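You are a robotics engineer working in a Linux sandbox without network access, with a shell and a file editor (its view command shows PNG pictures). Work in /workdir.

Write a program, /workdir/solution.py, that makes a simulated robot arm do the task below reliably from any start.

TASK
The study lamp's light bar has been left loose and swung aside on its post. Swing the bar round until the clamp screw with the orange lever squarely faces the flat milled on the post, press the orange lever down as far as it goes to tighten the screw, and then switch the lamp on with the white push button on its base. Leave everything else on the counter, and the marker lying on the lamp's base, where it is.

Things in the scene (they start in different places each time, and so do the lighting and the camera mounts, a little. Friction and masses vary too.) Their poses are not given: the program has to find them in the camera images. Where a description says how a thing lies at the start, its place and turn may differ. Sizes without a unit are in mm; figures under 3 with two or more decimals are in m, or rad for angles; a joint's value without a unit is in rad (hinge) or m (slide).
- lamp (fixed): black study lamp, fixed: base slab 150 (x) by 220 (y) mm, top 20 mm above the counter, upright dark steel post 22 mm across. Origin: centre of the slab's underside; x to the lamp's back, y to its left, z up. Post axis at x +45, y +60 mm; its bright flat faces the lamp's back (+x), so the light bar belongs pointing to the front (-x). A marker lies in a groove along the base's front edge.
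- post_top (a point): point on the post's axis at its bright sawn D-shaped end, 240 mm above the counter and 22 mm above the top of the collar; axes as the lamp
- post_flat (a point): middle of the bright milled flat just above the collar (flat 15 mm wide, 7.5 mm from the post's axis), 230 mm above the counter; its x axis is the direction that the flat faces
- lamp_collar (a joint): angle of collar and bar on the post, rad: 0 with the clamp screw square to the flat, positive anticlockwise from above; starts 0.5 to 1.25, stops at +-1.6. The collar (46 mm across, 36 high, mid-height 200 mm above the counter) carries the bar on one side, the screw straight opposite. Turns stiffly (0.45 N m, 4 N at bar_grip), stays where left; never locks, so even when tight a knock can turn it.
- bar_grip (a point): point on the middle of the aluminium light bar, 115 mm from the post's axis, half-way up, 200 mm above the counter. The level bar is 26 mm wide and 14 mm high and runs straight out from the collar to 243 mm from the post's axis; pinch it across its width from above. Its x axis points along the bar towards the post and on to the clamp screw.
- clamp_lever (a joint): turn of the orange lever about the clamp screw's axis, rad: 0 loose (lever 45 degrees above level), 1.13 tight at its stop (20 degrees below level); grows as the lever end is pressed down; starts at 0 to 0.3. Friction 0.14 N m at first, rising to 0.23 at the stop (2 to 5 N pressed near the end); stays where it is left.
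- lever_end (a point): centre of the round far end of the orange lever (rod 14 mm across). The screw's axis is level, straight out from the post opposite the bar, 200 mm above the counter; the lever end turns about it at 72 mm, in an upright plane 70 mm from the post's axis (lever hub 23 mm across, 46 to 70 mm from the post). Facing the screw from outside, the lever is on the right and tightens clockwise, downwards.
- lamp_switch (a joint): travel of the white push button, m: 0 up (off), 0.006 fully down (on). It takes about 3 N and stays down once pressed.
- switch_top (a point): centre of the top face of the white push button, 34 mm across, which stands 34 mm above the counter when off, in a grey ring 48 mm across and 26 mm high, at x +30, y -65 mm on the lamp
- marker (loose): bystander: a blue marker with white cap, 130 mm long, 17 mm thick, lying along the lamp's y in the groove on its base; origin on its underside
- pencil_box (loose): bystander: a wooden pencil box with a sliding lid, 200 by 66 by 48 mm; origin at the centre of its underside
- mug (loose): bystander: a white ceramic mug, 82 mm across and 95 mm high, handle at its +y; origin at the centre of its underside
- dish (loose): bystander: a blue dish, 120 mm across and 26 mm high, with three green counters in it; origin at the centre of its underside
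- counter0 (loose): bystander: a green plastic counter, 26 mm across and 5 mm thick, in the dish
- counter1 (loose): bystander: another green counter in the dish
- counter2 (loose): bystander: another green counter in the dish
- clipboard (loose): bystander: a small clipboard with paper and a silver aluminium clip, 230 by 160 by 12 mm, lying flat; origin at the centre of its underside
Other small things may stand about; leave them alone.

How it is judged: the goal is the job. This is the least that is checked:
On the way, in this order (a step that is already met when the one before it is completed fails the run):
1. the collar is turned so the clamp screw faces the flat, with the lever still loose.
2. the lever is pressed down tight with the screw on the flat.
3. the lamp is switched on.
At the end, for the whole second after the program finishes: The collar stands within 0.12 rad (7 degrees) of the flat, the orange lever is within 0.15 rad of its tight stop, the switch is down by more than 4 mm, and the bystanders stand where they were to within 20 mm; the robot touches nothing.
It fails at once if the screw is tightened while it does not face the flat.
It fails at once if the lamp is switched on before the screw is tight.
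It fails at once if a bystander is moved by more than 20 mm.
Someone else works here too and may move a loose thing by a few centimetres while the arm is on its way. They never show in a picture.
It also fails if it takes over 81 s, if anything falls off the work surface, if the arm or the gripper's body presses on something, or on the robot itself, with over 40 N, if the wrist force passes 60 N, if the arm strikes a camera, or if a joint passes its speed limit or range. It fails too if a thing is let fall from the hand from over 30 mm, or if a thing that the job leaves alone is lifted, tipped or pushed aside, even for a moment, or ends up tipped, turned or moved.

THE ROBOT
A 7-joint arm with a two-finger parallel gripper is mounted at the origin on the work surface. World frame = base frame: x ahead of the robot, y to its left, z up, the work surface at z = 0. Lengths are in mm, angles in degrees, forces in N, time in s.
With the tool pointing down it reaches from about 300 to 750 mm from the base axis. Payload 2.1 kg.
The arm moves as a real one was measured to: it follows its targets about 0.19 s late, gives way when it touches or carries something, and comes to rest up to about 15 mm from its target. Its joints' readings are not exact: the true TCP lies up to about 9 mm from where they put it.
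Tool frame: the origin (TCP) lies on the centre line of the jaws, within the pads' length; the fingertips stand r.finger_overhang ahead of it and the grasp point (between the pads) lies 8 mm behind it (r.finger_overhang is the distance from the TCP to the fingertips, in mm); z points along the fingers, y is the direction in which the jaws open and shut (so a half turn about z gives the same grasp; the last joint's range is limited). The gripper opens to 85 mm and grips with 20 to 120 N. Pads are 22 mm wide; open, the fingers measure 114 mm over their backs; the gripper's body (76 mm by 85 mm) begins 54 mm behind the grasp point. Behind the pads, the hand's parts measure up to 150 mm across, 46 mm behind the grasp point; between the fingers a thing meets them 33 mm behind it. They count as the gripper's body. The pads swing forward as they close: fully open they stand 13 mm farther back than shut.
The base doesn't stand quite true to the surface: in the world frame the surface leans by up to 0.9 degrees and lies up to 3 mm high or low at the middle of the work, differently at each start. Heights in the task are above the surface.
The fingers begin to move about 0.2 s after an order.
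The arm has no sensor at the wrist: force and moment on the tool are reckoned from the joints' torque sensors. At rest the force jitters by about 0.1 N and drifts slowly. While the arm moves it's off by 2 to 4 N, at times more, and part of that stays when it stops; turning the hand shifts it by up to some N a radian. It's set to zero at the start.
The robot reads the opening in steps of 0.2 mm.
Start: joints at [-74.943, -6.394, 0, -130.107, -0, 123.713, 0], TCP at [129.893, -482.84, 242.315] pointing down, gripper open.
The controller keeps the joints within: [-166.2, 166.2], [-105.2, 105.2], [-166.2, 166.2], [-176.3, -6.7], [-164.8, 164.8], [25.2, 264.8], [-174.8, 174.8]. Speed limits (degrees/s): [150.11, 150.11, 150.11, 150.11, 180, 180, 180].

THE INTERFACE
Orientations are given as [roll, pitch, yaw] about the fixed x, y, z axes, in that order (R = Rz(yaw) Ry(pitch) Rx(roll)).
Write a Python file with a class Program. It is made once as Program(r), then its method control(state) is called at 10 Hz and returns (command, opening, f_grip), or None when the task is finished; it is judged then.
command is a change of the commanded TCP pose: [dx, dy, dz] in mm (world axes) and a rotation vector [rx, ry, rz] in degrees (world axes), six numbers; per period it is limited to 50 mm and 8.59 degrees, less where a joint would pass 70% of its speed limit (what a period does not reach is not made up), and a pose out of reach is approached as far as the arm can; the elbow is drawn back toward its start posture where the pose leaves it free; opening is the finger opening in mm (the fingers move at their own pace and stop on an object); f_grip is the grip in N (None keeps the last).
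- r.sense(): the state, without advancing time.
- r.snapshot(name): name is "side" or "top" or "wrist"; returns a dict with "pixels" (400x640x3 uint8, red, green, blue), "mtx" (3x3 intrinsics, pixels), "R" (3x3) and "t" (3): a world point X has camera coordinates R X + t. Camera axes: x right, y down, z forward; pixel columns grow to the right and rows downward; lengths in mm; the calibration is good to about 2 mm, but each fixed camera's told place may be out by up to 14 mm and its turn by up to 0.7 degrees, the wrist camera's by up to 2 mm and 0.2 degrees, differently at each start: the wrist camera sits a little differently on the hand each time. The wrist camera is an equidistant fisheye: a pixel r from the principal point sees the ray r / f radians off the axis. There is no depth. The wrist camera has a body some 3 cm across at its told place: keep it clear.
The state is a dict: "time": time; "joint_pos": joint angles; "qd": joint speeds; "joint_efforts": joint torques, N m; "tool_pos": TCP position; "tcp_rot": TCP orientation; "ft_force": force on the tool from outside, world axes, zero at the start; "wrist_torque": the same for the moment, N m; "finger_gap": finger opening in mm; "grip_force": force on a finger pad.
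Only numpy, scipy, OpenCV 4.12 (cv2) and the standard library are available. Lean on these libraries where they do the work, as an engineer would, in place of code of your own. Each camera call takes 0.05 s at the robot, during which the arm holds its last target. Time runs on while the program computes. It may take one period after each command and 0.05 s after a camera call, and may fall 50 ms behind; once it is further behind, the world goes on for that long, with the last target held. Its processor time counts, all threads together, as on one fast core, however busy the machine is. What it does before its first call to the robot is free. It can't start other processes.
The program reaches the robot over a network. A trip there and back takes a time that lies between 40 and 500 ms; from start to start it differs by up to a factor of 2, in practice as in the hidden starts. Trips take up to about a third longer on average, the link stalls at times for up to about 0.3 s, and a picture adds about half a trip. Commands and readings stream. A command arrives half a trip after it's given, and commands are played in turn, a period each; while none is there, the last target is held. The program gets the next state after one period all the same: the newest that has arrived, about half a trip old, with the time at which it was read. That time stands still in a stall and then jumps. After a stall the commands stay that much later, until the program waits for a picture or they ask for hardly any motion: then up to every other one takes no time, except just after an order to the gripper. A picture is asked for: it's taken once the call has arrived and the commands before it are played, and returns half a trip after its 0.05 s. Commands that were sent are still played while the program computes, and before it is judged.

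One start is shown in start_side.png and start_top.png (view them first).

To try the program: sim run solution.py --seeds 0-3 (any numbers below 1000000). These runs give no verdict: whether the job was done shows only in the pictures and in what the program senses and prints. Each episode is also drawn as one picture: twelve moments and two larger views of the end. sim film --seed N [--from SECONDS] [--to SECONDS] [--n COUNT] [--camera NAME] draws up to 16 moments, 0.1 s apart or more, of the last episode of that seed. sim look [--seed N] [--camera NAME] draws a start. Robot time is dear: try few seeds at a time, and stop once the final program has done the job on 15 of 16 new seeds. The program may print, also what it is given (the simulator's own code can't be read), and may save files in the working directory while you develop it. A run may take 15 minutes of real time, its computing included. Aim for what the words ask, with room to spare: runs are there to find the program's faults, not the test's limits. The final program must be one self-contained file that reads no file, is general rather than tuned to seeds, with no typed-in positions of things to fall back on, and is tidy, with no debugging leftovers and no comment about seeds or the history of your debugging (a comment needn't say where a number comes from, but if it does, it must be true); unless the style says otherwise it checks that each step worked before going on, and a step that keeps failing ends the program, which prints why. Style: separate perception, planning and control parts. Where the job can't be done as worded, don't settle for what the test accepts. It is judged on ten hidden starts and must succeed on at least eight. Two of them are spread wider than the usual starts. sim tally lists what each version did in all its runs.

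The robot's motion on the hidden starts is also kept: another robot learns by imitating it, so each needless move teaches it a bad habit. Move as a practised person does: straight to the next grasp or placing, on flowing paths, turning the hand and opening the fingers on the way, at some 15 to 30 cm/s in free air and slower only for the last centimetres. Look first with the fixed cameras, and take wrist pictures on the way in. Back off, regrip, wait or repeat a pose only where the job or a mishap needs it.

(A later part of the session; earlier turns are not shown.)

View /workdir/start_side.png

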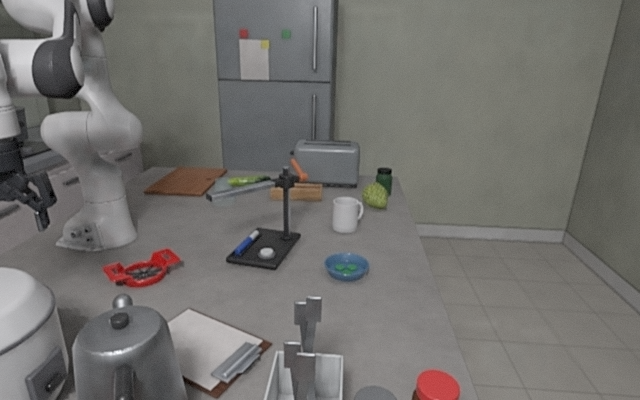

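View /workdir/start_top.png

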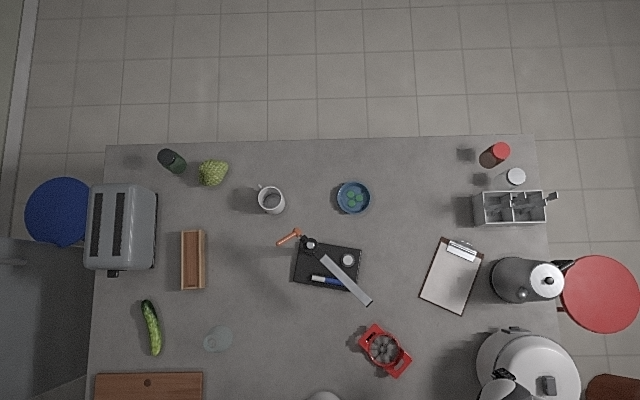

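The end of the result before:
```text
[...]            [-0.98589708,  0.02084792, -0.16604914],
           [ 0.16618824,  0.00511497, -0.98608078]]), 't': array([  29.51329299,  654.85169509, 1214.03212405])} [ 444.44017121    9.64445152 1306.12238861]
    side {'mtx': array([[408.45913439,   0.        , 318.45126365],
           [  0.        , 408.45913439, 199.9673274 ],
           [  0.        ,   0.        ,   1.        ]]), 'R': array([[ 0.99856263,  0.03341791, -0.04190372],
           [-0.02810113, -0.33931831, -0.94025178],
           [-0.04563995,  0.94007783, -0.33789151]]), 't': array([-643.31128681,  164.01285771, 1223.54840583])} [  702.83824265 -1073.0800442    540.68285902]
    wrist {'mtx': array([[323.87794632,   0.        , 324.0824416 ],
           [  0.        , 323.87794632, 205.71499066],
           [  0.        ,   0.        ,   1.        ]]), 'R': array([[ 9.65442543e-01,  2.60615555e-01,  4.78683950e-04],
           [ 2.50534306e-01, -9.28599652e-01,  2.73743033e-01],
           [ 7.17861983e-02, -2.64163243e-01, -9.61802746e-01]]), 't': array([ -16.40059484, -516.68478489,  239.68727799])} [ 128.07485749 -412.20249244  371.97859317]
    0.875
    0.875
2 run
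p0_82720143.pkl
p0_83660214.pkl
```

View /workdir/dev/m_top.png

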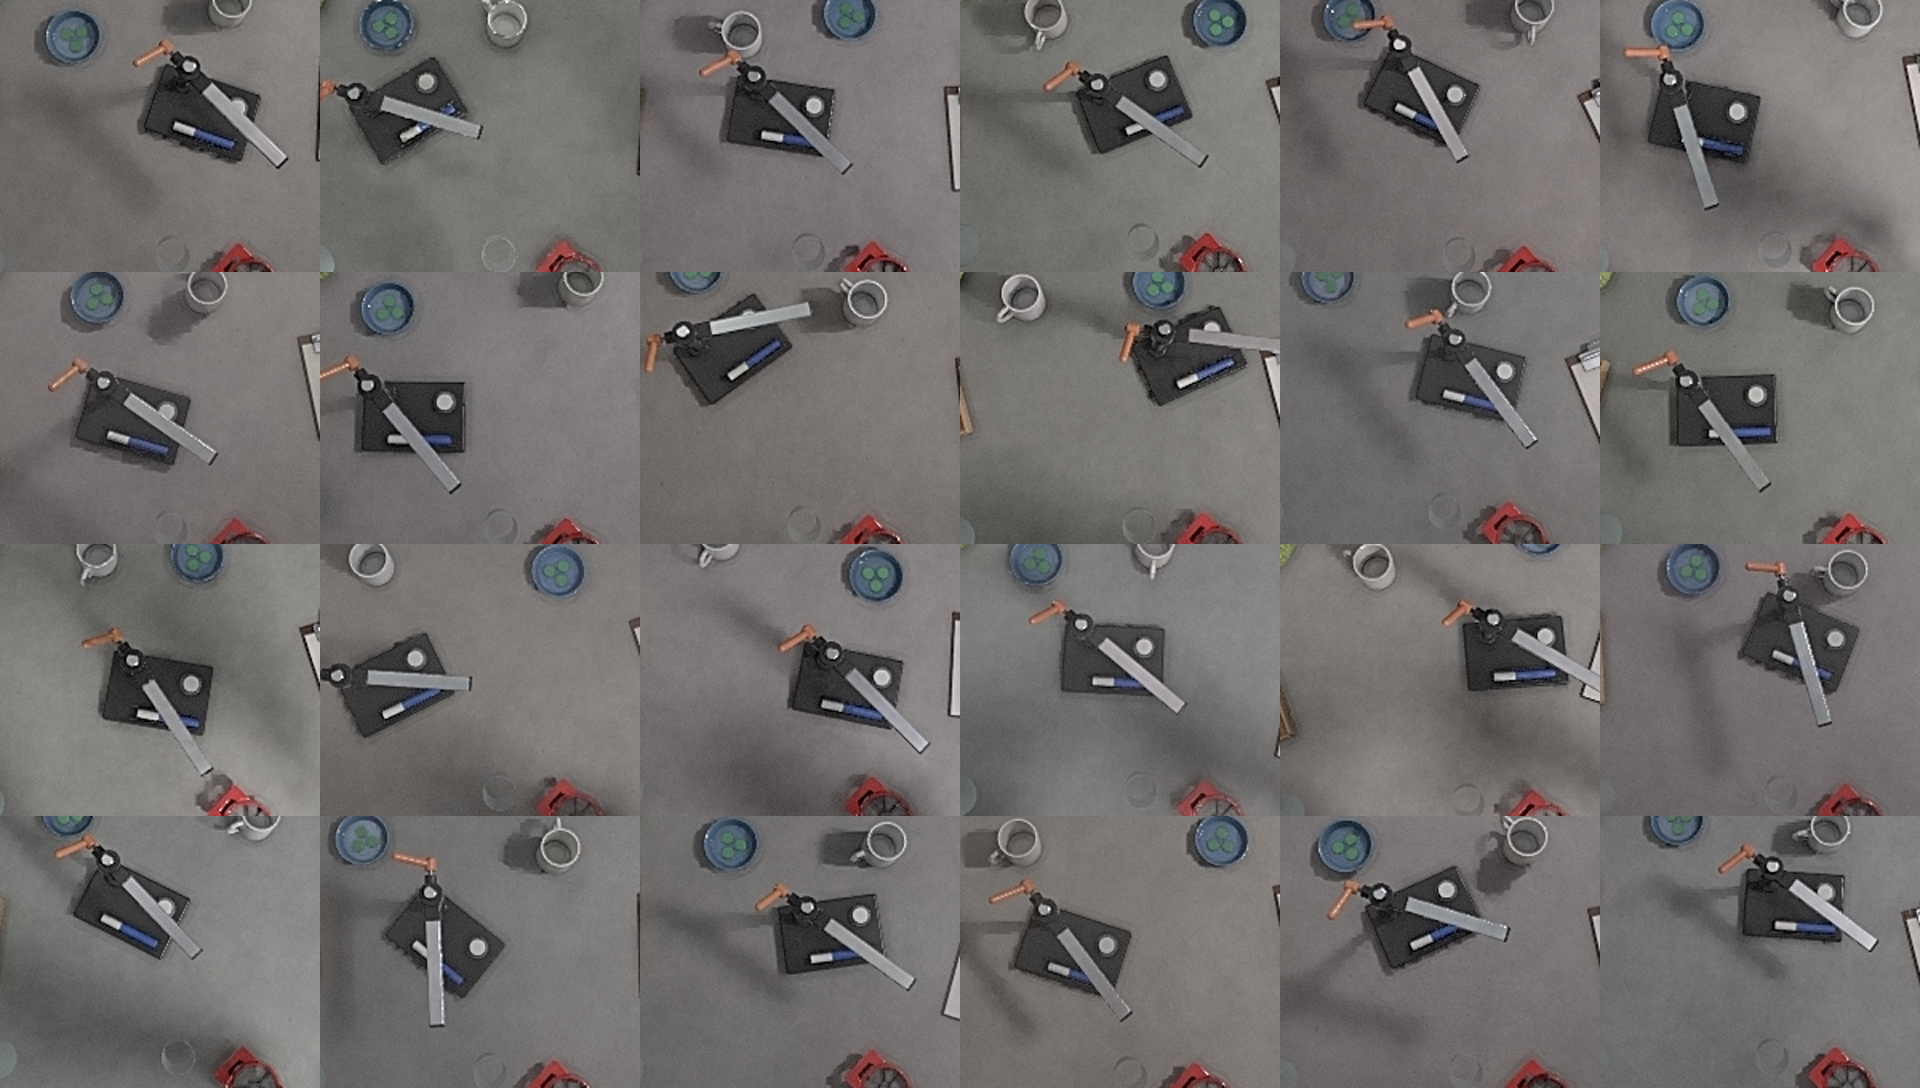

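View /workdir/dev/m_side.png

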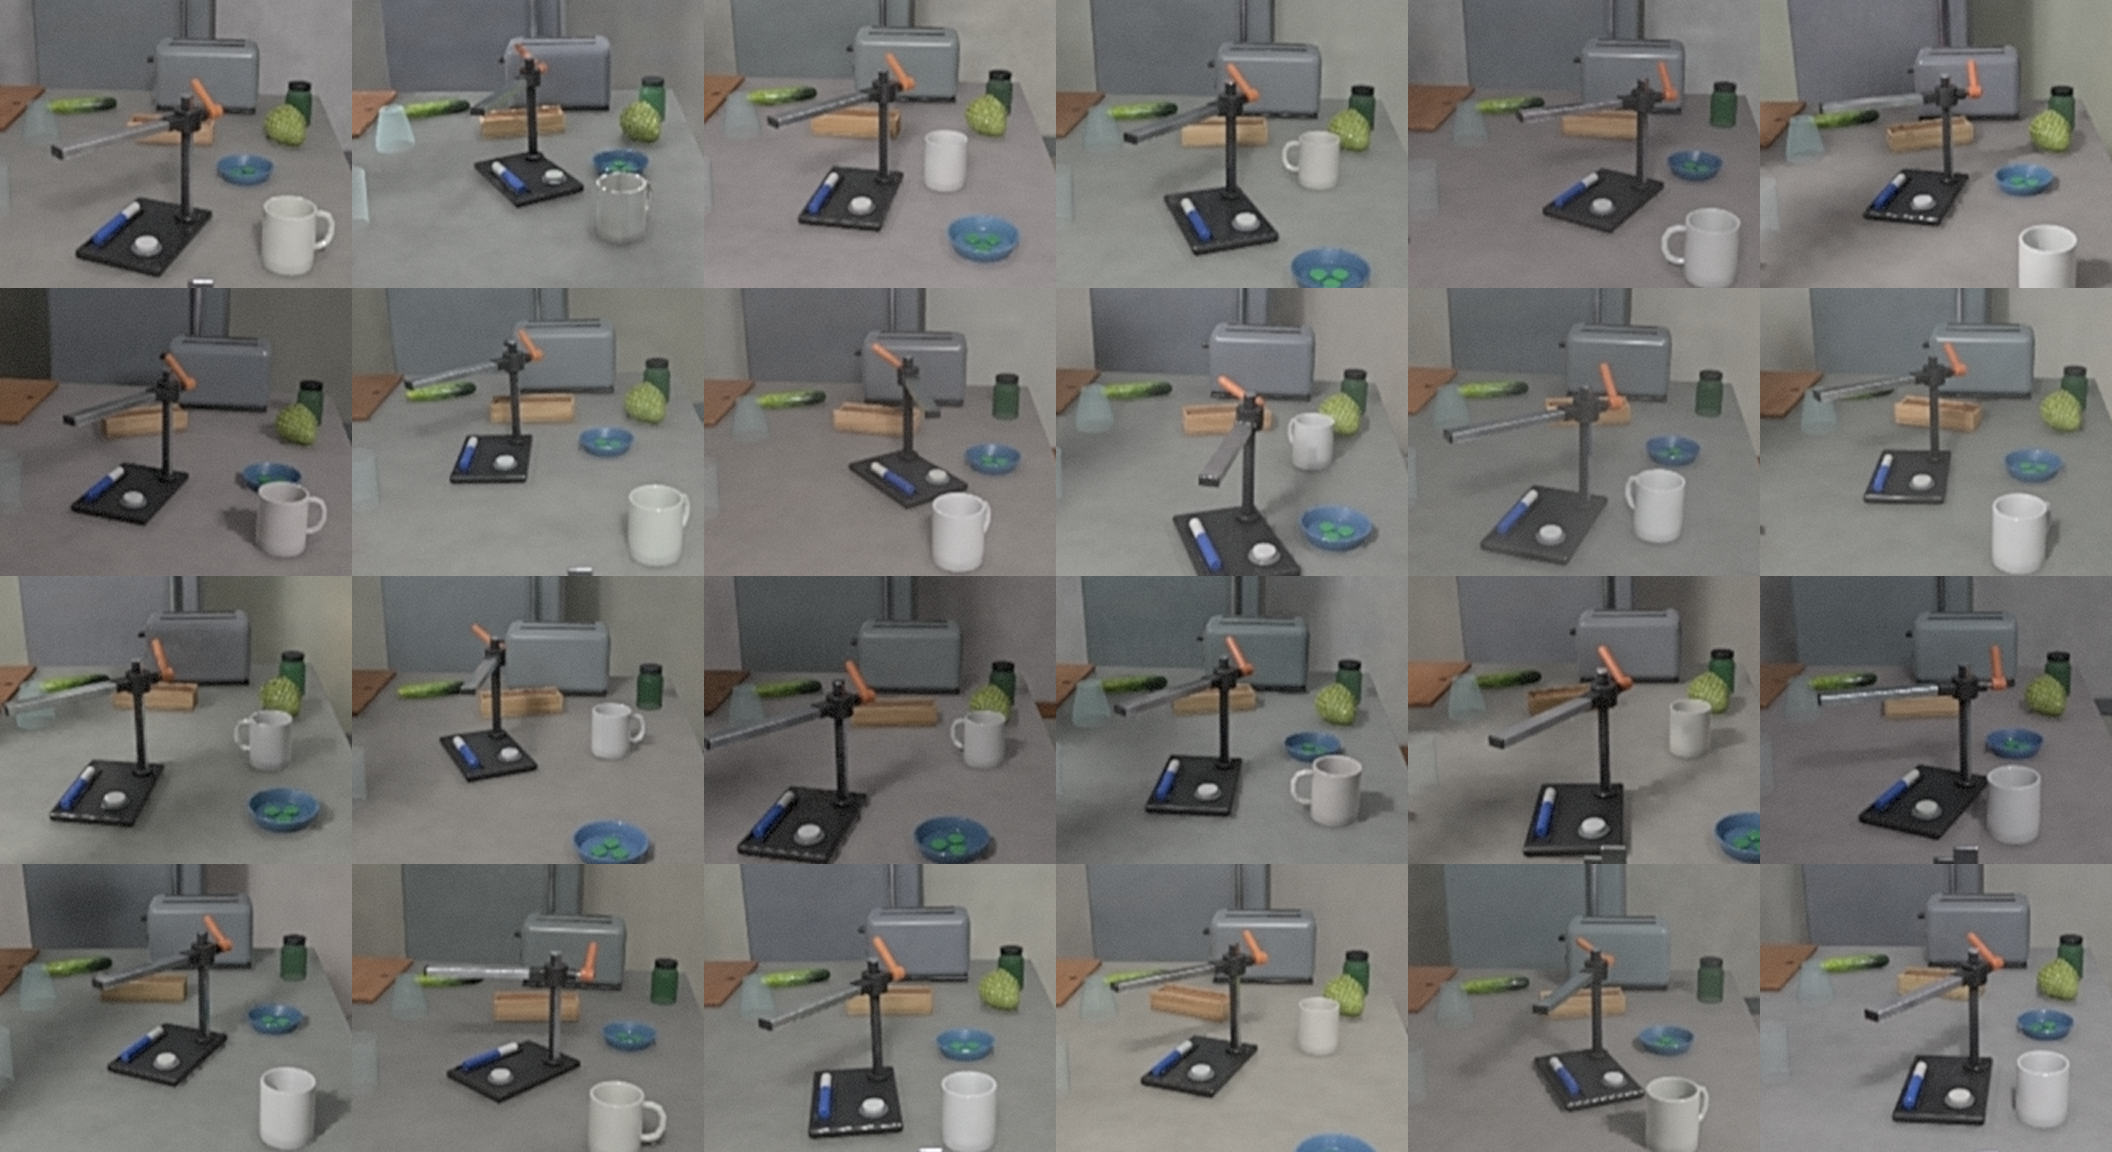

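```bash
cd /workdir; cat > dev/coarse.py <<'E'
import numpy as np, cv2
from scipy.spatial.transform import Rotation
def rz(a):
    c,s=np.cos(a),np.sin(a); return np.array([[c,-s,0],[s,c,0],[0,0,1.]])
class View:
    def __init__(s,shot,fisheye):
        s.K=np.asarray(shot['mtx'],float); s.R=np.asarray(shot['R'],float); s.t=np.asarray(shot['t'],float)
        s.fisheye=fisheye; s.centre=-s.R.T@s.t
        rgb=cv2.GaussianBlur(np.asarray(shot['pixels']).astype(np.float32),(0,0),0.7)
        r,g,b=cv2.split(rgb); tot=r+g+b+30
        s.ch=dict(light=np.log(tot/3),orange=np.minimum(r-b,np.minimum(3*(r-g),5*(g-b)))/tot,blue=(b-r)/tot)
    def project(s,X):
        c=X@s.R.T+s.t
        if s.fisheye:
            rho=np.hypot(c[...,0],c[...,1])+1e-9; k=np.arctan2(rho,c[...,2])/rho
        else: k=1/c[...,2]
        return c[...,:2]*k[...,None]*s.K[0,0]+s.K[:2,2]
    def sample(s,name,uv):
        uv=uv.astype(np.float32)
        return cv2.remap(s.ch[name],uv[...,0],uv[...,1],cv2.INTER_LINEAR,borderMode=cv2.BORDER_REPLICATE)
def coarse(v):
    step=5.
    xs=np.arange(130,950,step); ys=np.arange(-520,520,step)
    G=np.stack([*np.meshgrid(xs,ys,indexing='ij'),np.full((len(xs),len(ys)),20.)],-1)
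    uv=v.project(G); L=v.sample('light',uv); B=np.clip(v.sample('blue',uv)/.2,0,1)
    dark=np.clip((np.median(L)-L)/.5,0,1)
    k=np.arange(-32,33)*step; T=np.stack(np.meshgrid(k,k,indexing='ij'),-1)
    best=(-9,)
    for yaw in np.radians(np.arange(-180,180,6)):
        P=T@rz(yaw)[:2,:2]
        d=np.maximum(abs(P[...,0])-75,abs(P[...,1])-110)
        ins=(d<0)&(d>-20); out=(d>0)&(d<20); mk=(abs(P[...,0]+48)<10)&(abs(P[...,1]+20)<40)
        S=cv2.matchTemplate(dark,(ins/ins.sum()-out/out.sum()).astype(np.float32),cv2.TM_CCORR)+.3*cv2.matchTemplate(B,(mk/mk.sum()).astype(np.float32),cv2.TM_CCORR)
        i,j=np.unravel_index(S.argmax(),S.shape)
        if S[i,j]>best[0]: best=(S[i,j],xs[i+32],ys[j+32],yaw)
    sc,x,y,yaw=best
    post=np.array([x,y,200])+rz(yaw)@[45,60,0]
    A=np.arange(-1.6,1.6,.02); r=np.linspace(65,230,20)
    def line(off): return np.array([post+np.c_[-r,0*r+off,0*r+7]@rz(yaw+a).T for a in A])
    f=np.linspace(0,1,8)[:,None]; lev=np.array([58,0,0])*(1-f)+f*np.array([70,57,43])
    o=np.clip(v.sample('orange',v.project(np.array([post+lev@rz(yaw+a).T for a in A])))/.2,0,1).mean(1)
    m=[v.sample('light',v.project(line(q))) for q in(-22,0,22)]
    b=np.clip(np.minimum(m[1]-m[0],m[1]-m[2]),0,.5).mean(1)*2
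    i=(o+b).argmax()
    return sc,x,y,yaw,A[i],o[i],b[i]
E
cat > dev/t_coarse.py <<'E'
import sys,pickle,glob,time; sys.path.insert(0,'dev')
from coarse import *
d=pickle.load(open(sorted(glob.glob('dev/data/p0_*'))[0],'rb'))
for s in range(24):
    sh=dict(d['top']); sh['pixels']=cv2.imread(f'dev/looks/top_{s}.png')[...,::-1].copy()
    t=time.process_time(); r=coarse(View(sh,False)); print(s,np.round(r,2),round(time.process_time()-t,2))
E
python3 -c "
import numpy as np; np.set_printoptions(suppress=True); exec(open('dev/t_coarse.py').read())"
```

```text
0 [   0.84  565.   -105.     -0.31    1.16    0.64    0.7 ] 0.12
1 [  0.7  570.   135.     0.52   0.74   0.85   0.7 ] 0.11
2 [  0.81 555.    25.    -0.1    0.98   0.51   0.69] 0.12
3 [  0.75 580.   -45.     0.42   0.52   0.8    0.43] 0.11
4 [  0.86 600.    25.    -0.42   0.92   0.55   0.84] 0.11
5 [  0.64 545.   100.    -0.1    0.5    0.13   0.67] 0.1
6 [  0.7  495.    45.    -0.31   1.32   0.64   0.64] 0.11
7 [  0.73 495.   125.     0.     0.72   0.69   0.55] 0.11
8 [  0.69 645.   125.     0.63   1.16   0.9    0.85] 0.12
9 [   0.84  625.   -165.      0.42    1.08    0.83    0.42] 0.11
10 [  0.81 575.   -80.    -0.21   0.92   0.54   0.8 ] 0.12
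11 [  0.87 510.    60.     0.     0.64   0.73   0.58] 0.11
12 [  0.58 490.   -10.    -0.21   0.86   0.73   0.53] 0.12
13 [  0.81 505.   165.     0.52   0.96   0.85   0.82] 0.11
14 [   0.87  505.   -115.     -0.21    0.94    0.14    0.75] 0.12
15 [  0.79 555.     0.     0.     0.88   0.62   0.94] 0.12
16 [   0.78  570.   -175.      0.      0.98    0.91    0.48] 0.12
17 [   0.69  595.   -105.     -0.42    0.74    0.67    0.78] 0.12
18 [  0.87 610.    45.    -0.42   1.22   0.78   0.6 ] 0.12
19 [  0.72 540.    60.    -0.63   0.72   0.59   0.67] 0.12
20 [  0.81 550.   -75.     0.1    0.9    0.22   0.82] 0.12
21 [  0.75 520.    85.    -0.31   1.04   0.6    0.78] 0.11
22 [  0.83 585.    20.     0.42   0.86   0.66   0.82] 0.12
23 [  0.87 610.   -85.     0.     1.     0.57   0.79] 0.12
```

```bash
cd /workdir; cat dev/coarse.py > dev/probe1.py; cat >> dev/probe1.py <<'E'
import pickle
def down(yaw): return Rotation.from_euler('xyz',[np.pi,0,yaw])
class Program:
    def __init__(s,r):
        s.r=r; s.st=r.sense(); s.log=[]; s.shots=[]
        s.p=np.array(s.st['tool_pos']); s.yaw=np.radians(s.st['tcp_rot'][2]); s.gap=85
        s.g=s.job()
    def snap(s,n):
        t=s.r.sense()['time']; d=s.r.snapshot(n); d['name']=n; d['state']=s.r.sense(); s.shots.append(d); print(n,t,d['state']['time']); return d
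    def move(s,p,yaw,T,snap=None):
        p0,y0=s.p.copy(),s.yaw; n=int(T*10)
        for i in range(1,n+1):
            u=i/n; u=u**3*(10-15*u+6*u*u)
            q=p0+(p-p0)*u; y=y0+(yaw-y0)*u
            c=np.r_[q-s.p,0,0,np.degrees(y-s.yaw)]; s.p,s.yaw=q,y
            yield c
            if i==snap: s.snap('wrist')
    def wait(s,n):
        for i in range(n): yield np.zeros(6)
    def job(s):
        sc,x,y,yaw,a,*_=coarse(View(s.snap('top'),False)); s.snap('side')
        post=np.array([x,y,0])+rz(yaw)@[45,60,0]
        yield from s.move(post+rz(yaw+a)@[-115,0,310],yaw+a,3.6,snap=27)
        yield from s.wait(10); s.snap('wrist')
        s.gap=55
        yield from s.move(post+rz(yaw+a)@[-115,0,260],yaw+a,.8)
        yield from s.wait(8); s.snap('wrist')
        for d in([3,0,0],[0,3,0],[-6,-6,3]):
            yield from s.move(s.p+d,s.yaw,.2); yield from s.wait(7)
        s.gap=0
        yield from s.move(post+rz(yaw)@[-40,0,320],yaw,1.5); s.snap('wrist')
        yield from s.move(post+rz(yaw)@[70,52,310],yaw,1.2)
        yield from s.wait(8); s.snap('wrist'); s.snap('side')
        yield from s.move(post+rz(yaw)@[-15,-125,300],yaw,1.5)
        yield from s.move(post+rz(yaw)@[-15,-125,130],yaw,1.5)
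        yield from s.wait(8); s.snap('wrist'); s.snap('side')
        pickle.dump(dict(log=s.log,shots=s.shots,est=(x,y,yaw,a)),open('/workdir/dev/data/p1_%d_%d.pkl'%(x,y),'wb'))
    def control(s,st):
        s.st=st; c=next(s.g,None)
        s.log.append((st,s.p.copy(),s.yaw))
        return None if c is None else (c,s.gap,20)
E
sim run dev/probe1.py --seeds 0; ls dev/data
cat > dev/v1.py <<'E'
import pickle,glob,cv2,numpy as np
np.set_printoptions(suppress=True,precision=1,linewidth=200)
d=pickle.load(open(glob.glob('dev/data/p1_*')[0],'rb'))
ims=[s['pixels'][...,::-1] for s in d['shots'][1:]]
cv2.imwrite('dev/v.png',np.vstack([np.hstack(ims[i:i+3]) for i in(0,3,6)]))
for st,p,y in d['log']:
    r=st['tcp_rot']; print('%.2f'%st['time'],p,st['tool_pos']-p,np.array([(r[0]%360)-180,r[1],r[2]-np.degrees(y)]),st['ft_force'],st['finger_gap'])
E
python3 dev/v1.py
```

View /workdir/dev/v.png

```text
seed 0: ran (21.43 s, 0.08 s of it while the program computed)
  peaks (forces smoothed over 0.04 s; joint_speed as a share of its limit): {'wrist_N': 18.76, 'joint_speed': 0.52}
  printed:
    top 0.0 0.275
    side 0.3583 0.7333
    wrist 3.4333 3.8167
    wrist 5.7167 6.1083
    wrist 7.7083 8.0917
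    wrist 12.2917 12.6833
    wrist 14.6833 15.0667
    side 15.0667 15.4583
    wrist 19.2583 19.6417
    side 19.6417 20.025
seed 0 drawn, picture: /workdir/pics/film_3_0.png
1 run
p0_82720143.pkl
p0_83660214.pkl
p1_565_-105.pkl
0.00 [ 129.9 -482.5  241.2] [-0.1 -0.1 -0. ] [-0.   0.1 -0. ] [0. 0. 0.] 85.491
0.83 [ 130.5 -482.   241.3] [-0.7 -0.5 -0.1] [ 0.   0.1 -0.2] [-0.  -0.1  0.1] 85.491
0.93 [ 132.  -480.8  241.5] [-2.1 -1.7 -0.4] [ 0.   0.1 -0.6] [ 0.  -0.1 -0.1] 85.491
1.03 [ 134.7 -478.7  242. ] [-4.8 -3.9 -0.8] [ 0.   0.1 -1.4] [ 0.1 -0.1  0.1] 85.491
1.13 [ 138.9 -475.3  242.6] [-9.  -7.2 -1.5] [ 0.   0.1 -2.7] [ 0.1 -0.1 -0. ] 85.491
1.23 [ 144.7 -470.7  243.6] [-14.9 -11.9  -2.4] [ 0.   0.1 -4.4] [ 0.1 -0.2 -0. ] 85.077
1.33 [ 152.4 -464.6  244.9] [-22.6 -18.   -3.7] [-0.   0.1 -6.6] [-0.  -0.2  0.1] 85.077
1.43 [ 161.9 -457.   246.4] [-31.3 -25.3  -5.3] [-0.   0.1 -9.3] [-0.4  0.3 -0.1] 85.077
1.53 [ 173.3 -447.9  248.3] [-40.2 -33.4  -7.5] [ -0.    0.2 -12. ] [-1.6  0.   0.1] 85.077
1.63 [ 186.5 -437.4  250.5] [-48.9 -42.1 -10.2] [ -0.    0.2 -14.8] [-0.6 -0.1 -0.3] 85.077
1.73 [ 201.5 -425.5  252.9] [-57.3 -51.  -13.3] [ -0.1   0.3 -17.5] [-0.9  0.  -1. ] 85.077
1.83 [ 218.  -412.3  255.6] [-65.6 -59.7 -16.1] [ -0.1   0.4 -20.1] [-1.6  0.1 -0.6] 85.077
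1.93 [ 236.  -398.   258.6] [-73.5 -67.9 -18. ] [ -0.2   0.3 -22.7] [-1.6  0.2 -0.4] 85.077
2.03 [ 255.2 -382.7  261.7] [-80.8 -75.4 -19.4] [ -0.3   0.2 -25. ] [-2.1  0.3 -1. ] 85.077
2.13 [ 275.5 -366.6  265. ] [-87.5 -82.  -20.4] [ -0.5   0.  -27.1] [-2.1  0.4 -1.5] 85.077
2.23 [ 296.5 -349.8  268.5] [-93.2 -87.2 -21.1] [ -0.6  -0.  -29. ] [-3.5  0.1 -0.8] 85.077
2.33 [ 318.1 -332.6  272. ] [-97.7 -91.  -21.7] [ -0.7  -0.  -30.6] [-2.8 -0.2 -1.5] 85.077
2.43 [ 339.9 -315.2  275.6] [-101.   -93.7  -22. ] [ -0.7  -0.  -31.8] [-3.5 -0.  -0.1] 85.077
2.53 [ 361.8 -297.8  279.2] [-103.2  -95.2  -22.2] [ -0.7  -0.1 -32.6] [-4.8 -0.5 -0.1] 85.077
2.63 [ 383.4 -280.7  282.7] [-104.2  -95.6  -22.2] [ -0.7  -0.1 -33.1] [-3.  -1.3 -0.6] 85.077
2.73 [ 404.4 -263.9  286.1] [-104.4  -94.5  -22.6] [ -0.7  -0.1 -33.2] [-4.  -1.6 -1. ] 85.077
2.83 [ 424.7 -247.8  289.5] [-104.1  -91.8  -23.7] [ -0.8  -0.1 -32.9] [-4.6 -1.  -1.1] 85.077
2.93 [ 443.9 -232.5  292.6] [-102.8  -88.1  -24.1] [ -0.9  -0.1 -32.2] [-4.  -0.8 -0.6] 85.077
3.03 [ 461.9 -218.2  295.6] [-100.7  -83.5  -22.6] [ -1.1  -0.2 -31.1] [-4.2 -1.4 -0.7] 85.077
3.13 [ 478.4 -205.   298.3] [-97.6 -78.3 -19.8] [ -1.3  -0.3 -29.7] [-5.6 -3.4 -0.6] 85.077
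3.23 [ 493.4 -193.1  300.7] [-92.8 -72.4 -17.1] [ -1.5  -0.3 -27.9] [-5.3 -2.8 -0.7] 85.077
3.33 [ 506.6 -182.6  302.9] [-86.5 -66.  -15.2] [ -1.5  -0.4 -25.9] [-5.9 -2.7 -0.5] 85.077
3.43 [ 518.  -173.5  304.7] [-78.9 -59.  -13.9] [ -1.4  -0.5 -23.7] [-6.7 -3.4 -1.1] 85.077
3.92 [ 527.5 -165.9  306.3] [-21.5 -12.2  -7.3] [-0.5 -1.1 -8. ] [-5.7 -3.7 -0.7] 85.077
4.02 [ 535.2 -159.8  307.6] [-27.3 -18.6  -9.1] [-0.3 -1.1 -9.7] [-6.8 -4.  -0.2] 85.077
4.12 [ 541.  -155.1  308.5] [-32.7 -23.5 -10.3] [ -0.3  -1.1 -11.2] [-6.4 -4.1 -0.5] 85.077
4.22 [ 545.2 -151.8  309.2] [-35.7 -26.4 -10.2] [ -0.3  -1.1 -11.4] [-6.1 -4.9 -0.9] 85.077
4.32 [ 547.9 -149.6  309.6] [-33.1 -24.4  -8.5] [ -0.4  -1.1 -10.1] [-7.1 -5.4 -1.7] 85.077
4.42 [ 549.4 -148.5  309.9] [-26.4 -18.1  -6.5] [-0.5 -1.1 -8.1] [-6.2 -5.  -0.9] 85.077
4.52 [ 550. -148.  310.] [-18.6 -10.6  -5.1] [-0.6 -1.1 -6. ] [-6.2 -5.9 -0. ] 85.077
4.62 [ 550.1 -147.9  310. ] [-11.6  -4.2  -4.6] [-0.6 -1.1 -4.2] [-7.  -5.4 -0.5] 85.077
4.72 [ 550.1 -147.9  310. ] [-6.4  0.2 -4.4] [-0.5 -1.1 -2.8] [-5.6 -5.6  0.1] 85.077
4.82 [ 550.1 -147.9  310. ] [-2.9  2.6 -4.4] [-0.5 -1.1 -1.9] [-5.8 -5.9 -0.9] 85.077
4.92 [ 550.1 -147.9  310. ] [-0.8  3.4 -4.3] [-0.4 -1.1 -1.4] [-5.7 -5.7 -1. ] 85.077
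5.02 [ 550.1 -147.9  310. ] [ 0.1  3.3 -4.2] [-0.4 -1.1 -1.1] [-6.5 -5.7 -1.4] 85.077
5.12 [ 550.1 -147.9  310. ] [ 0.4  2.9 -4. ] [-0.4 -1.1 -1. ] [-6.4 -6.  -1. ] 85.077
5.22 [ 550.1 -147.9  310. ] [ 0.4  2.6 -3.9] [-0.4 -1.1 -1. ] [-6.6 -6.3 -0.4] 85.077
5.31 [ 550.1 -147.9  310. ] [ 0.4  2.5 -3.8] [-0.4 -1.1 -1. ] [-6.3 -6.2 -0.8] 85.077
5.42 [ 550.1 -147.9  310. ] [ 0.4  2.5 -3.8] [-0.4 -1.1 -0.9] [-6.5 -6.1 -0.8] 85.077
5.52 [ 550.1 -147.9  310. ] [ 0.4  2.6 -3.8] [-0.4 -1.  -0.9] [-6.4 -6.3 -0.7] 85.077
5.62 [ 550.1 -147.9  310. ] [ 0.4  2.5 -3.8] [-0.4 -1.  -0.9] [-6.5 -6.2 -0.7] 85.077
5.72 [ 550.1 -147.9  309.2] [ 0.4  2.5 -3. ] [-0.4 -1.  -0.9] [-6.3 -6.2 -0.9] 85.077
6.21 [ 550.1 -147.9  304.8] [0.4 2.4 1.3] [-0.4 -1.  -0.9] [-6.  -6.1 -1. ] 85.077
6.31 [ 550.1 -147.9  296.2] [0.4 2.5 9.9] [-0.4 -1.  -0.9] [-6. -6. -1.] 85.077
6.41 [ 550.1 -147.9  285. ] [ 0.4  2.4 21.1] [-0.4 -1.  -0.9] [-5.9 -6.1 -1. ] 85.077
6.51 [ 550.1 -147.9  273.8] [ 0.4  2.4 32.4] [-0.4 -1.  -0.9] [-6.1 -6.1 -0.8] 85.077
6.61 [ 550.1 -147.9  265.2] [ 0.3  2.3 40.4] [-0.4 -1.  -0.9] [-6.1 -5.9 -0.6] 76.17599999999999
6.71 [ 550.1 -147.9  260.8] [ 0.2  2.4 42.5] [-0.2 -0.9 -0.9] [-5.2 -4.9 -0. ] 62.306999999999995
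6.81 [ 550.1 -147.9  260. ] [-0.8  2.7 37.7] [ 0.4 -0.7 -0.9] [-6.2 -5.4  0.2] 55.062
6.90 [ 550.1 -147.9  260. ] [-1.3  3.  29.3] [ 0.8 -0.5 -0.9] [-5.5 -5.7  2.4] 55.062
7.01 [ 550.1 -147.9  260. ] [-1.3  3.  17.1] [ 1.1 -0.5 -0.9] [-5.6 -6.2 -0.9] 55.062
7.11 [ 550.1 -147.9  260. ] [-1.3  3.1  6.7] [ 1.3 -0.4 -0.9] [-5.9 -5.1 -0.1] 55.062
7.21 [ 550.1 -147.9  260. ] [-1.4  3.1 -0. ] [ 1.4 -0.3 -0.9] [-5.  -4.9 -1.1] 55.062
7.31 [ 550.1 -147.9  260. ] [-1.4  3.2 -2.3] [ 1.4 -0.3 -0.9] [-4.6 -6.  -1. ] 55.062
7.41 [ 550.1 -147.9  260. ] [-1.2  3.1 -2.3] [ 1.4 -0.3 -0.9] [-4.7 -6.1 -0.5] 55.062
7.51 [ 550.1 -147.9  260. ] [-1.1  3.1 -2.3] [ 1.4 -0.3 -0.9] [-4.5 -6.  -0.6] 55.062
7.61 [ 550.1 -147.9  260. ] [-1.   3.1 -2.3] [ 1.3 -0.3 -0.9] [-4.4 -5.9 -0.6] 55.062
7.71 [ 551.6 -147.9  260. ] [-2.5  3.  -2.4] [ 1.3 -0.3 -0.9] [-4.3 -5.8 -0.7] 55.062
8.19 [ 553.1 -147.9  260. ] [-4.   2.9 -2.4] [ 1.3 -0.2 -0.9] [-4.  -5.6 -0.5] 55.062
8.29 [ 553.1 -147.9  260. ] [-4.   2.9 -2.4] [ 1.3 -0.2 -0.9] [-4.1 -5.7 -0.5] 55.062
8.39 [ 553.1 -147.9  260. ] [-4.   2.9 -2.4] [ 1.3 -0.2 -0.9] [-4.2 -5.7 -0.4] 55.062
8.49 [ 553.1 -147.9  260. ] [-4.   2.8 -2.4] [ 1.3 -0.2 -0.9] [-4.1 -5.7 -0.4] 55.062
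8.59 [ 553.1 -147.9  260. ] [-3.8  3.  -2.4] [ 1.2 -0.2 -0.9] [-4.3 -5.7 -0.6] 55.062
8.69 [ 553.1 -147.9  260. ] [-3.6  3.2 -2.4] [ 1.2 -0.2 -0.8] [-4.7 -5.8 -0.4] 55.062
8.79 [ 553.1 -147.9  260. ] [-3.5  3.3 -2.4] [ 1.2 -0.2 -0.8] [-4.5 -5.8 -0.5] 55.062
8.89 [ 553.1 -147.9  260. ] [-3.5  3.3 -2.4] [ 1.2 -0.2 -0.8] [-4.6 -5.6 -0.4] 55.062
8.99 [ 553.1 -146.4  260. ] [-3.5  1.8 -2.4] [ 1.2 -0.2 -0.8] [-4.7 -5.8 -0.3] 55.062
9.09 [ 553.1 -144.9  260. ] [-3.5  0.2 -2.4] [ 1.2 -0.2 -0.8] [-5.  -6.  -0.4] 55.062
9.19 [ 553.1 -144.9  260. ] [-3.6  0.1 -2.4] [ 1.2 -0.2 -0.8] [-5.  -6.1 -0.3] 55.062
9.29 [ 553.1 -144.9  260. ] [-3.6  0.1 -2.4] [ 1.2 -0.2 -0.8] [-4.9 -6.  -0.2] 55.062
9.39 [ 553.1 -144.9  260. ] [-3.5  0.3 -2.4] [ 1.2 -0.2 -0.8] [-5.  -5.9 -0.5] 55.062
9.49 [ 553.1 -144.9  260. ] [-3.3  1.1 -2.4] [ 1.2 -0.1 -0.7] [-4.9 -6.4 -0.9] 55.062
9.59 [ 553.1 -144.9  260. ] [-3.   2.2 -2.4] [ 1.2 -0.1 -0.6] [-5.5 -6.4 -0.3] 55.062
9.69 [ 553.1 -144.9  260. ] [-2.9  2.8 -2.4] [ 1.2 -0.1 -0.6] [-5.6 -7.2 -0.4] 55.062
9.79 [ 553.1 -144.9  260. ] [-2.8  2.9 -2.5] [ 1.2 -0.1 -0.5] [-5.6 -7.3 -0.4] 55.062
9.89 [ 550.1 -147.9  261.5] [ 0.1  5.7 -4. ] [ 1.2 -0.1 -0.6] [-5.6 -7.4 -0. ] 55.062
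9.99 [ 547.1 -150.9  263. ] [ 3.1  8.5 -5.5] [ 1.2 -0.1 -0.6] [-5.7 -7.6  0.2] 55.062
10.09 [ 547.1 -150.9  263. ] [ 3.   8.4 -5.5] [ 1.2 -0.1 -0.6] [-5.7 -7.2  0.2] 55.062
10.19 [ 547.1 -150.9  263. ] [ 3.   8.4 -5.5] [ 1.1 -0.1 -0.6] [-5.5 -7.1  0.2] 55.062
10.28 [ 547.1 -150.9  263. ] [ 2.9  8.  -5.5] [ 1.1 -0.1 -0.6] [-5.2 -7.1  0.1] 55.062
10.39 [ 547.1 -150.9  263. ] [ 2.3  5.8 -5.5] [ 1.1 -0.1 -0.8] [-5.6 -5.3 -0.4] 55.062
10.49 [ 547.1 -150.9  263. ] [ 1.6  3.  -5.5] [ 1.1 -0.  -0.8] [-5.4 -4.8 -0.6] 55.062
10.59 [ 547.1 -150.9  263. ] [ 1.1  1.3 -5.5] [ 1.1 -0.  -0.9] [-5.4 -5.  -0.2] 55.062
10.69 [ 547.1 -150.9  263. ] [ 1.   0.8 -5.5] [ 1.1 -0.  -0.9] [-5.1 -5.2 -0. ] 55.062
10.79 [ 547.2 -150.7  263.2] [ 1.   0.8 -5.7] [ 1.1 -0.  -0.7] [-5.4 -5.3  0.1] 55.062
10.89 [ 547.9 -149.   264.1] [ 0.3 -0.6 -6.6] [ 1.1 -0.   0.4] [-5.4 -5.1  0.4] 55.062
10.99 [ 549.5 -145.   266.3] [-1.2 -4.4 -8.8] [ 1.1 -0.   3. ] [-5.3 -5.1 -0.2] 55.062
11.09 [ 552.1 -138.6  269.9] [ -3.8 -10.9 -12.5] [ 1.1 -0.   7.3] [-5.3 -5.1 -0.2] 55.062
11.19 [ 555.7 -129.6  275. ] [ -7.5 -19.8 -17.5] [ 1.1 -0.  13.1] [-5.5 -5.2 -0.3] 55.062
11.29 [ 560.2 -118.7  281.1] [-11.9 -30.7 -23.6] [ 1.1 -0.  20.3] [-5.8 -5.4 -0.6] 45.54
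11.39 [ 565.1 -106.5  287.9] [-16.6 -42.  -30.1] [ 1.1 -0.  27.5] [-5.7 -5.5 -0.6] 30.429
11.49 [570.3 -93.9 295.1] [-20.5 -51.8 -36. ] [ 1.  -0.  33.5] [-6.2 -5.9 -1.5] 15.524999999999999
11.59 [575.2 -81.7 301.9] [-22.4 -58.5 -40.1] [ 0.7 -0.1 37.5] [-6.1 -5.6 -0.2] 1.035
11.69 [579.6 -70.8 308. ] [-21.7 -61.3 -41.7] [ 0.3 -0.4 39.2] [-5.7 -6.  -0.4] 0.0
11.79 [583.3 -61.8 313.1] [-20.1 -59.6 -41. ] [ 0.1 -0.6 38.4] [-5.7 -4.8 -1.2] 0.0
11.89 [585.9 -55.4 316.7] [-17.7 -53.7 -37.8] [ 0.2 -0.7 35.2] [-5.  -4.5 -1. ] 0.0
11.99 [587.5 -51.4 318.9] [-14.6 -44.2 -32.2] [ 0.2 -0.8 29.9] [-5.5 -3.5 -1.4] 0.0
12.09 [588.2 -49.8 319.8] [-11.1 -32.8 -25.1] [ 0.4 -0.8 23.3] [-5.3 -2.8 -0.4] 0.0
12.19 [588.3 -49.5 320. ] [ -7.8 -21.5 -17.8] [ 0.5 -0.9 16.5] [-4.7 -2.3 -1.1] 0.0
12.29 [588.9 -49.4 319.9] [ -5.8 -12.2 -11.4] [ 0.6 -0.9 10.7] [-4.9 -1.1 -0.6] 0.0
12.78 [592.6 -48.9 319.6] [-4.9 -0.2 -2.9] [ 0.8 -0.7  0.7] [-4.  -0.6 -0.5] 0.0
12.88 [600.8 -47.9 319. ] [-12.9  -1.3  -2.7] [ 0.8 -0.7  0.6] [-4.1 -0.9 -0.2] 0.0
12.98 [613.6 -46.2 317.9] [-25.7  -3.   -1.8] [ 0.8 -0.7  0.5] [-4.  -1.3 -0.2] 0.0
13.08 [630.1 -44.1 316.5] [-42.1  -5.1  -0.4] [ 0.8 -0.7  0.5] [-3.9 -1.1  0.1] 0.0
13.18 [648.6 -41.8 315. ] [-59.9  -7.5   1.4] [ 0.8 -0.7  0.5] [-4.6 -1.1  0.1] 0.0
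13.28 [667.1 -39.4 313.5] [-75.8  -9.6   3.4] [ 0.8 -0.8  0.5] [-5.6 -2.5 -0.7] 0.0
13.38 [683.7 -37.3 312.1] [-86.4 -10.7   5.1] [ 0.9 -0.8  0.4] [-6.1 -1.1 -0.6] 0.0
13.48 [696.5 -35.6 311. ] [-89.2 -10.3   6.3] [ 1.  -0.9  0.4] [-6.4 -0.9 -0.2] 0.0
13.58 [704.7 -34.6 310.4] [-83.5  -8.8   6.3] [ 1.1 -0.9  0.5] [-4.7 -2.1 -0.2] 0.0
13.68 [708.4 -34.1 310.1] [-70.6  -6.6   5.2] [ 1.2 -0.9  0.5] [-5.5 -1.2  0. ] 0.0
13.78 [709. -34. 310.] [-53.5  -4.    3.1] [ 1.2 -0.8  0.5] [-5.  -0.5  0.2] 0.0
13.88 [709. -34. 310.] [-36.7  -1.7   0.4] [ 1.2 -0.7  0.6] [-5.   0.4  0.1] 0.0
13.98 [709. -34. 310.] [-22.5   0.2  -2.4] [ 1.2 -0.5  0.6] [-4.7 -0.4  0.3] 0.0
14.08 [709. -34. 310.] [-12.    1.3  -4.9] [ 1.2 -0.4  0.6] [-4.8 -0.8  0. ] 0.0
14.18 [709. -34. 310.] [-5.3  1.8 -6.3] [ 1.3 -0.3  0.6] [-4.5 -1.4  0.3] 0.0
14.28 [709. -34. 310.] [-1.9  1.6 -6.5] [ 1.2 -0.3  0.6] [-5.3 -1.  -0.3] 0.0
14.38 [709. -34. 310.] [-0.6  1.3 -5.6] [ 1.2 -0.3  0.6] [-5.2 -1.3 -0.3] 0.0
14.48 [709. -34. 310.] [-0.3  1.1 -4.3] [ 1.2 -0.3  0.5] [-5.  -1.6 -0.3] 0.0
14.58 [709. -34. 310.] [-0.2  0.9 -3.3] [ 1.1 -0.4  0.5] [-5.2 -1.5 -0.9] 0.0
14.68 [708.6 -34.4 310. ] [ 0.2  1.2 -3. ] [ 1.1 -0.4  0.5] [-5.  -1.3 -1.3] 0.0
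15.56 [706.4 -36.7 309.8] [ 2.4  3.1 -2.9] [ 0.9 -0.4  0.5] [-5.1 -1.6 -0.9] 0.0
15.66 [701.1 -42.2 309.4] [ 7.7  8.6 -2.5] [ 0.9 -0.4  0.5] [-5.  -1.6 -1.1] 0.0
15.76 [692.5 -51.3 308.8] [16.3 17.7 -1.8] [ 0.9 -0.4  0.5] [-5.  -1.5 -0.9] 0.0
15.86 [680.5 -63.8 307.9] [28.3 30.1 -1. ] [ 0.9 -0.4  0.5] [-5.3 -1.4 -0.8] 0.0
15.96 [666.  -79.1 306.8] [42.8 44.8  0.1] [ 0.9 -0.4  0.4] [-5.  -0.5 -0.7] 0.0
16.06 [649.7 -96.2 305.6] [59.  59.7  1.2] [ 0.8 -0.5  0.3] [-4.7 -0.1 -0.6] 0.0
16.16 [ 632.8 -113.9  304.4] [74.5 72.8  1.2] [ 0.5 -0.3 -0.1] [-4.1 -0.  -0.5] 0.0
16.26 [ 616.5 -131.   303.2] [85.  82.3 -0.1] [ 0.1  0.2 -0.4] [-4.4  0.1  0.1] 0.0
16.36 [ 601.9 -146.3  302.1] [90.5 85.5 -0.8] [-0.3  0.6 -0.5] [-4.   0.  -0.8] 0.0
16.46 [ 590.  -158.8  301.2] [90.6 81.4 -0.3] [-0.5  0.7 -0.6] [-3.2 -0.2 -0.1] 0.0
16.56 [ 581.3 -167.9  300.6] [84.4 70.9  0.6] [-0.7  0.7 -0.6] [-3.8 -0.5 -0.4] 0.0
16.66 [ 576.1 -173.4  300.2] [72.7 56.1  1.3] [-0.9  0.8 -0.7] [-4.3 -0.9 -0.3] 0.0
16.76 [ 573.8 -175.7  300. ] [57.2 39.5  1.3] [-1.   0.9 -0.7] [-4.1 -0.5 -1.2] 0.0
16.86 [ 573.4 -176.1  300. ] [40.9 23.7  0.8] [-1.1  1.  -0.7] [-4.  -0.7 -0.3] 0.0
16.95 [ 573.4 -176.1  299.5] [27.6 12.1  0.5] [-1.1  1.1 -0.8] [-5.1 -2.  -1.2] 0.0
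17.06 [ 573.4 -176.1  296.7] [15.5  2.7  2.4] [-1.1  1.1 -0.7] [-4.  -0.4  0. ] 0.0
17.15 [ 573.4 -176.1  290.2] [ 8.6 -1.6  8.2] [-1.1  1.1 -0.7] [-5.  -1.1 -0.4] 0.0
17.26 [ 573.4 -176.1  279.3] [ 4.3 -3.1 18.5] [-1.   1.1 -0.6] [-4.5 -1.6 -0.8] 0.0
17.36 [ 573.4 -176.1  264.3] [ 2.8 -2.9 32.9] [-1.   1.1 -0.6] [-4.1 -1.4 -0.6] 0.0
17.46 [ 573.4 -176.1  246. ] [ 2.5 -2.8 50.1] [-1.   1.1 -0.6] [-4.6 -2.6 -0.3] 0.0
17.56 [ 573.4 -176.1  225.6] [ 2.3 -2.8 68. ] [-1.   1.  -0.6] [-5.1 -2.2 -1.1] 0.0
17.66 [ 573.4 -176.1  204.4] [ 1.9 -2.6 84. ] [-1.   0.9 -0.6] [-5.5 -1.8  0.1] 0.0
17.76 [ 573.4 -176.1  184. ] [ 0.8 -2.3 95.9] [-1.   0.8 -0.6] [-5.  -0.2  1. ] 0.0
17.86 [ 573.4 -176.1  165.7] [ -0.4  -2.  101.5] [-1.   0.7 -0.5] [-4.6 -0.6  0.2] 0.0
17.96 [ 573.4 -176.1  150.7] [-1.1 -1.9 99.4] [-1.   0.6 -0.5] [-4.8 -1.1  1.6] 0.0
18.06 [ 573.4 -176.1  139.8] [-1.6 -1.8 89.7] [-1.   0.7 -0.5] [-4.9 -0.2  0.7] 0.0
18.16 [ 573.4 -176.1  133.3] [-1.9 -1.7 74.2] [-1.1  0.7 -0.5] [-4.6 -0.5 -0.6] 0.0
18.26 [ 573.4 -176.1  130.5] [-2.3 -1.5 55.3] [-1.1  0.8 -0.4] [-4.7 -1.2  0.2] 0.0
18.36 [ 573.4 -176.1  130. ] [-0.7 -2.2 41.5] [-1.1  0.5 -0.4] [-3.6 -2.5  2.8] -0.0
18.46 [ 573.4 -176.1  130. ] [ 1.2 -4.1 32.5] [-1.  -0.  -0.5] [-0.8 -3.8  4. ] -0.0
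18.56 [ 573.4 -176.1  130. ] [ 3.7 -7.1 21.9] [-1.1 -0.5 -0.6] [-1.3 -4.6  3.4] -0.0
18.66 [ 573.4 -176.1  130. ] [ 5.3 -9.5 13.5] [-1.1 -0.7 -0.8] [ 0.1 -5.7  3.8] 0.0
18.76 [ 573.4 -176.1  130. ] [  6.1 -10.8   9.5] [-1.1 -0.8 -0.9] [-0.5 -4.7  3.5] 0.0
18.85 [ 573.4 -176.1  130. ] [  6.3 -11.1   8.4] [-1.1 -0.9 -0.9] [-0.4 -4.8  3.5] 0.0
18.96 [ 573.4 -176.1  130. ] [  6.3 -11.1   8.4] [-1.1 -0.9 -0.9] [-0.1 -5.2  2.8] 0.0
19.06 [ 573.4 -176.1  130. ] [  6.3 -11.1   8.4] [-1.  -0.9 -0.9] [-0.  -5.2  2.6] 0.0
19.16 [ 573.4 -176.1  130. ] [  6.4 -11.1   8.4] [-1.  -0.9 -0.9] [ 0.  -5.1  2.4] 0.0
```

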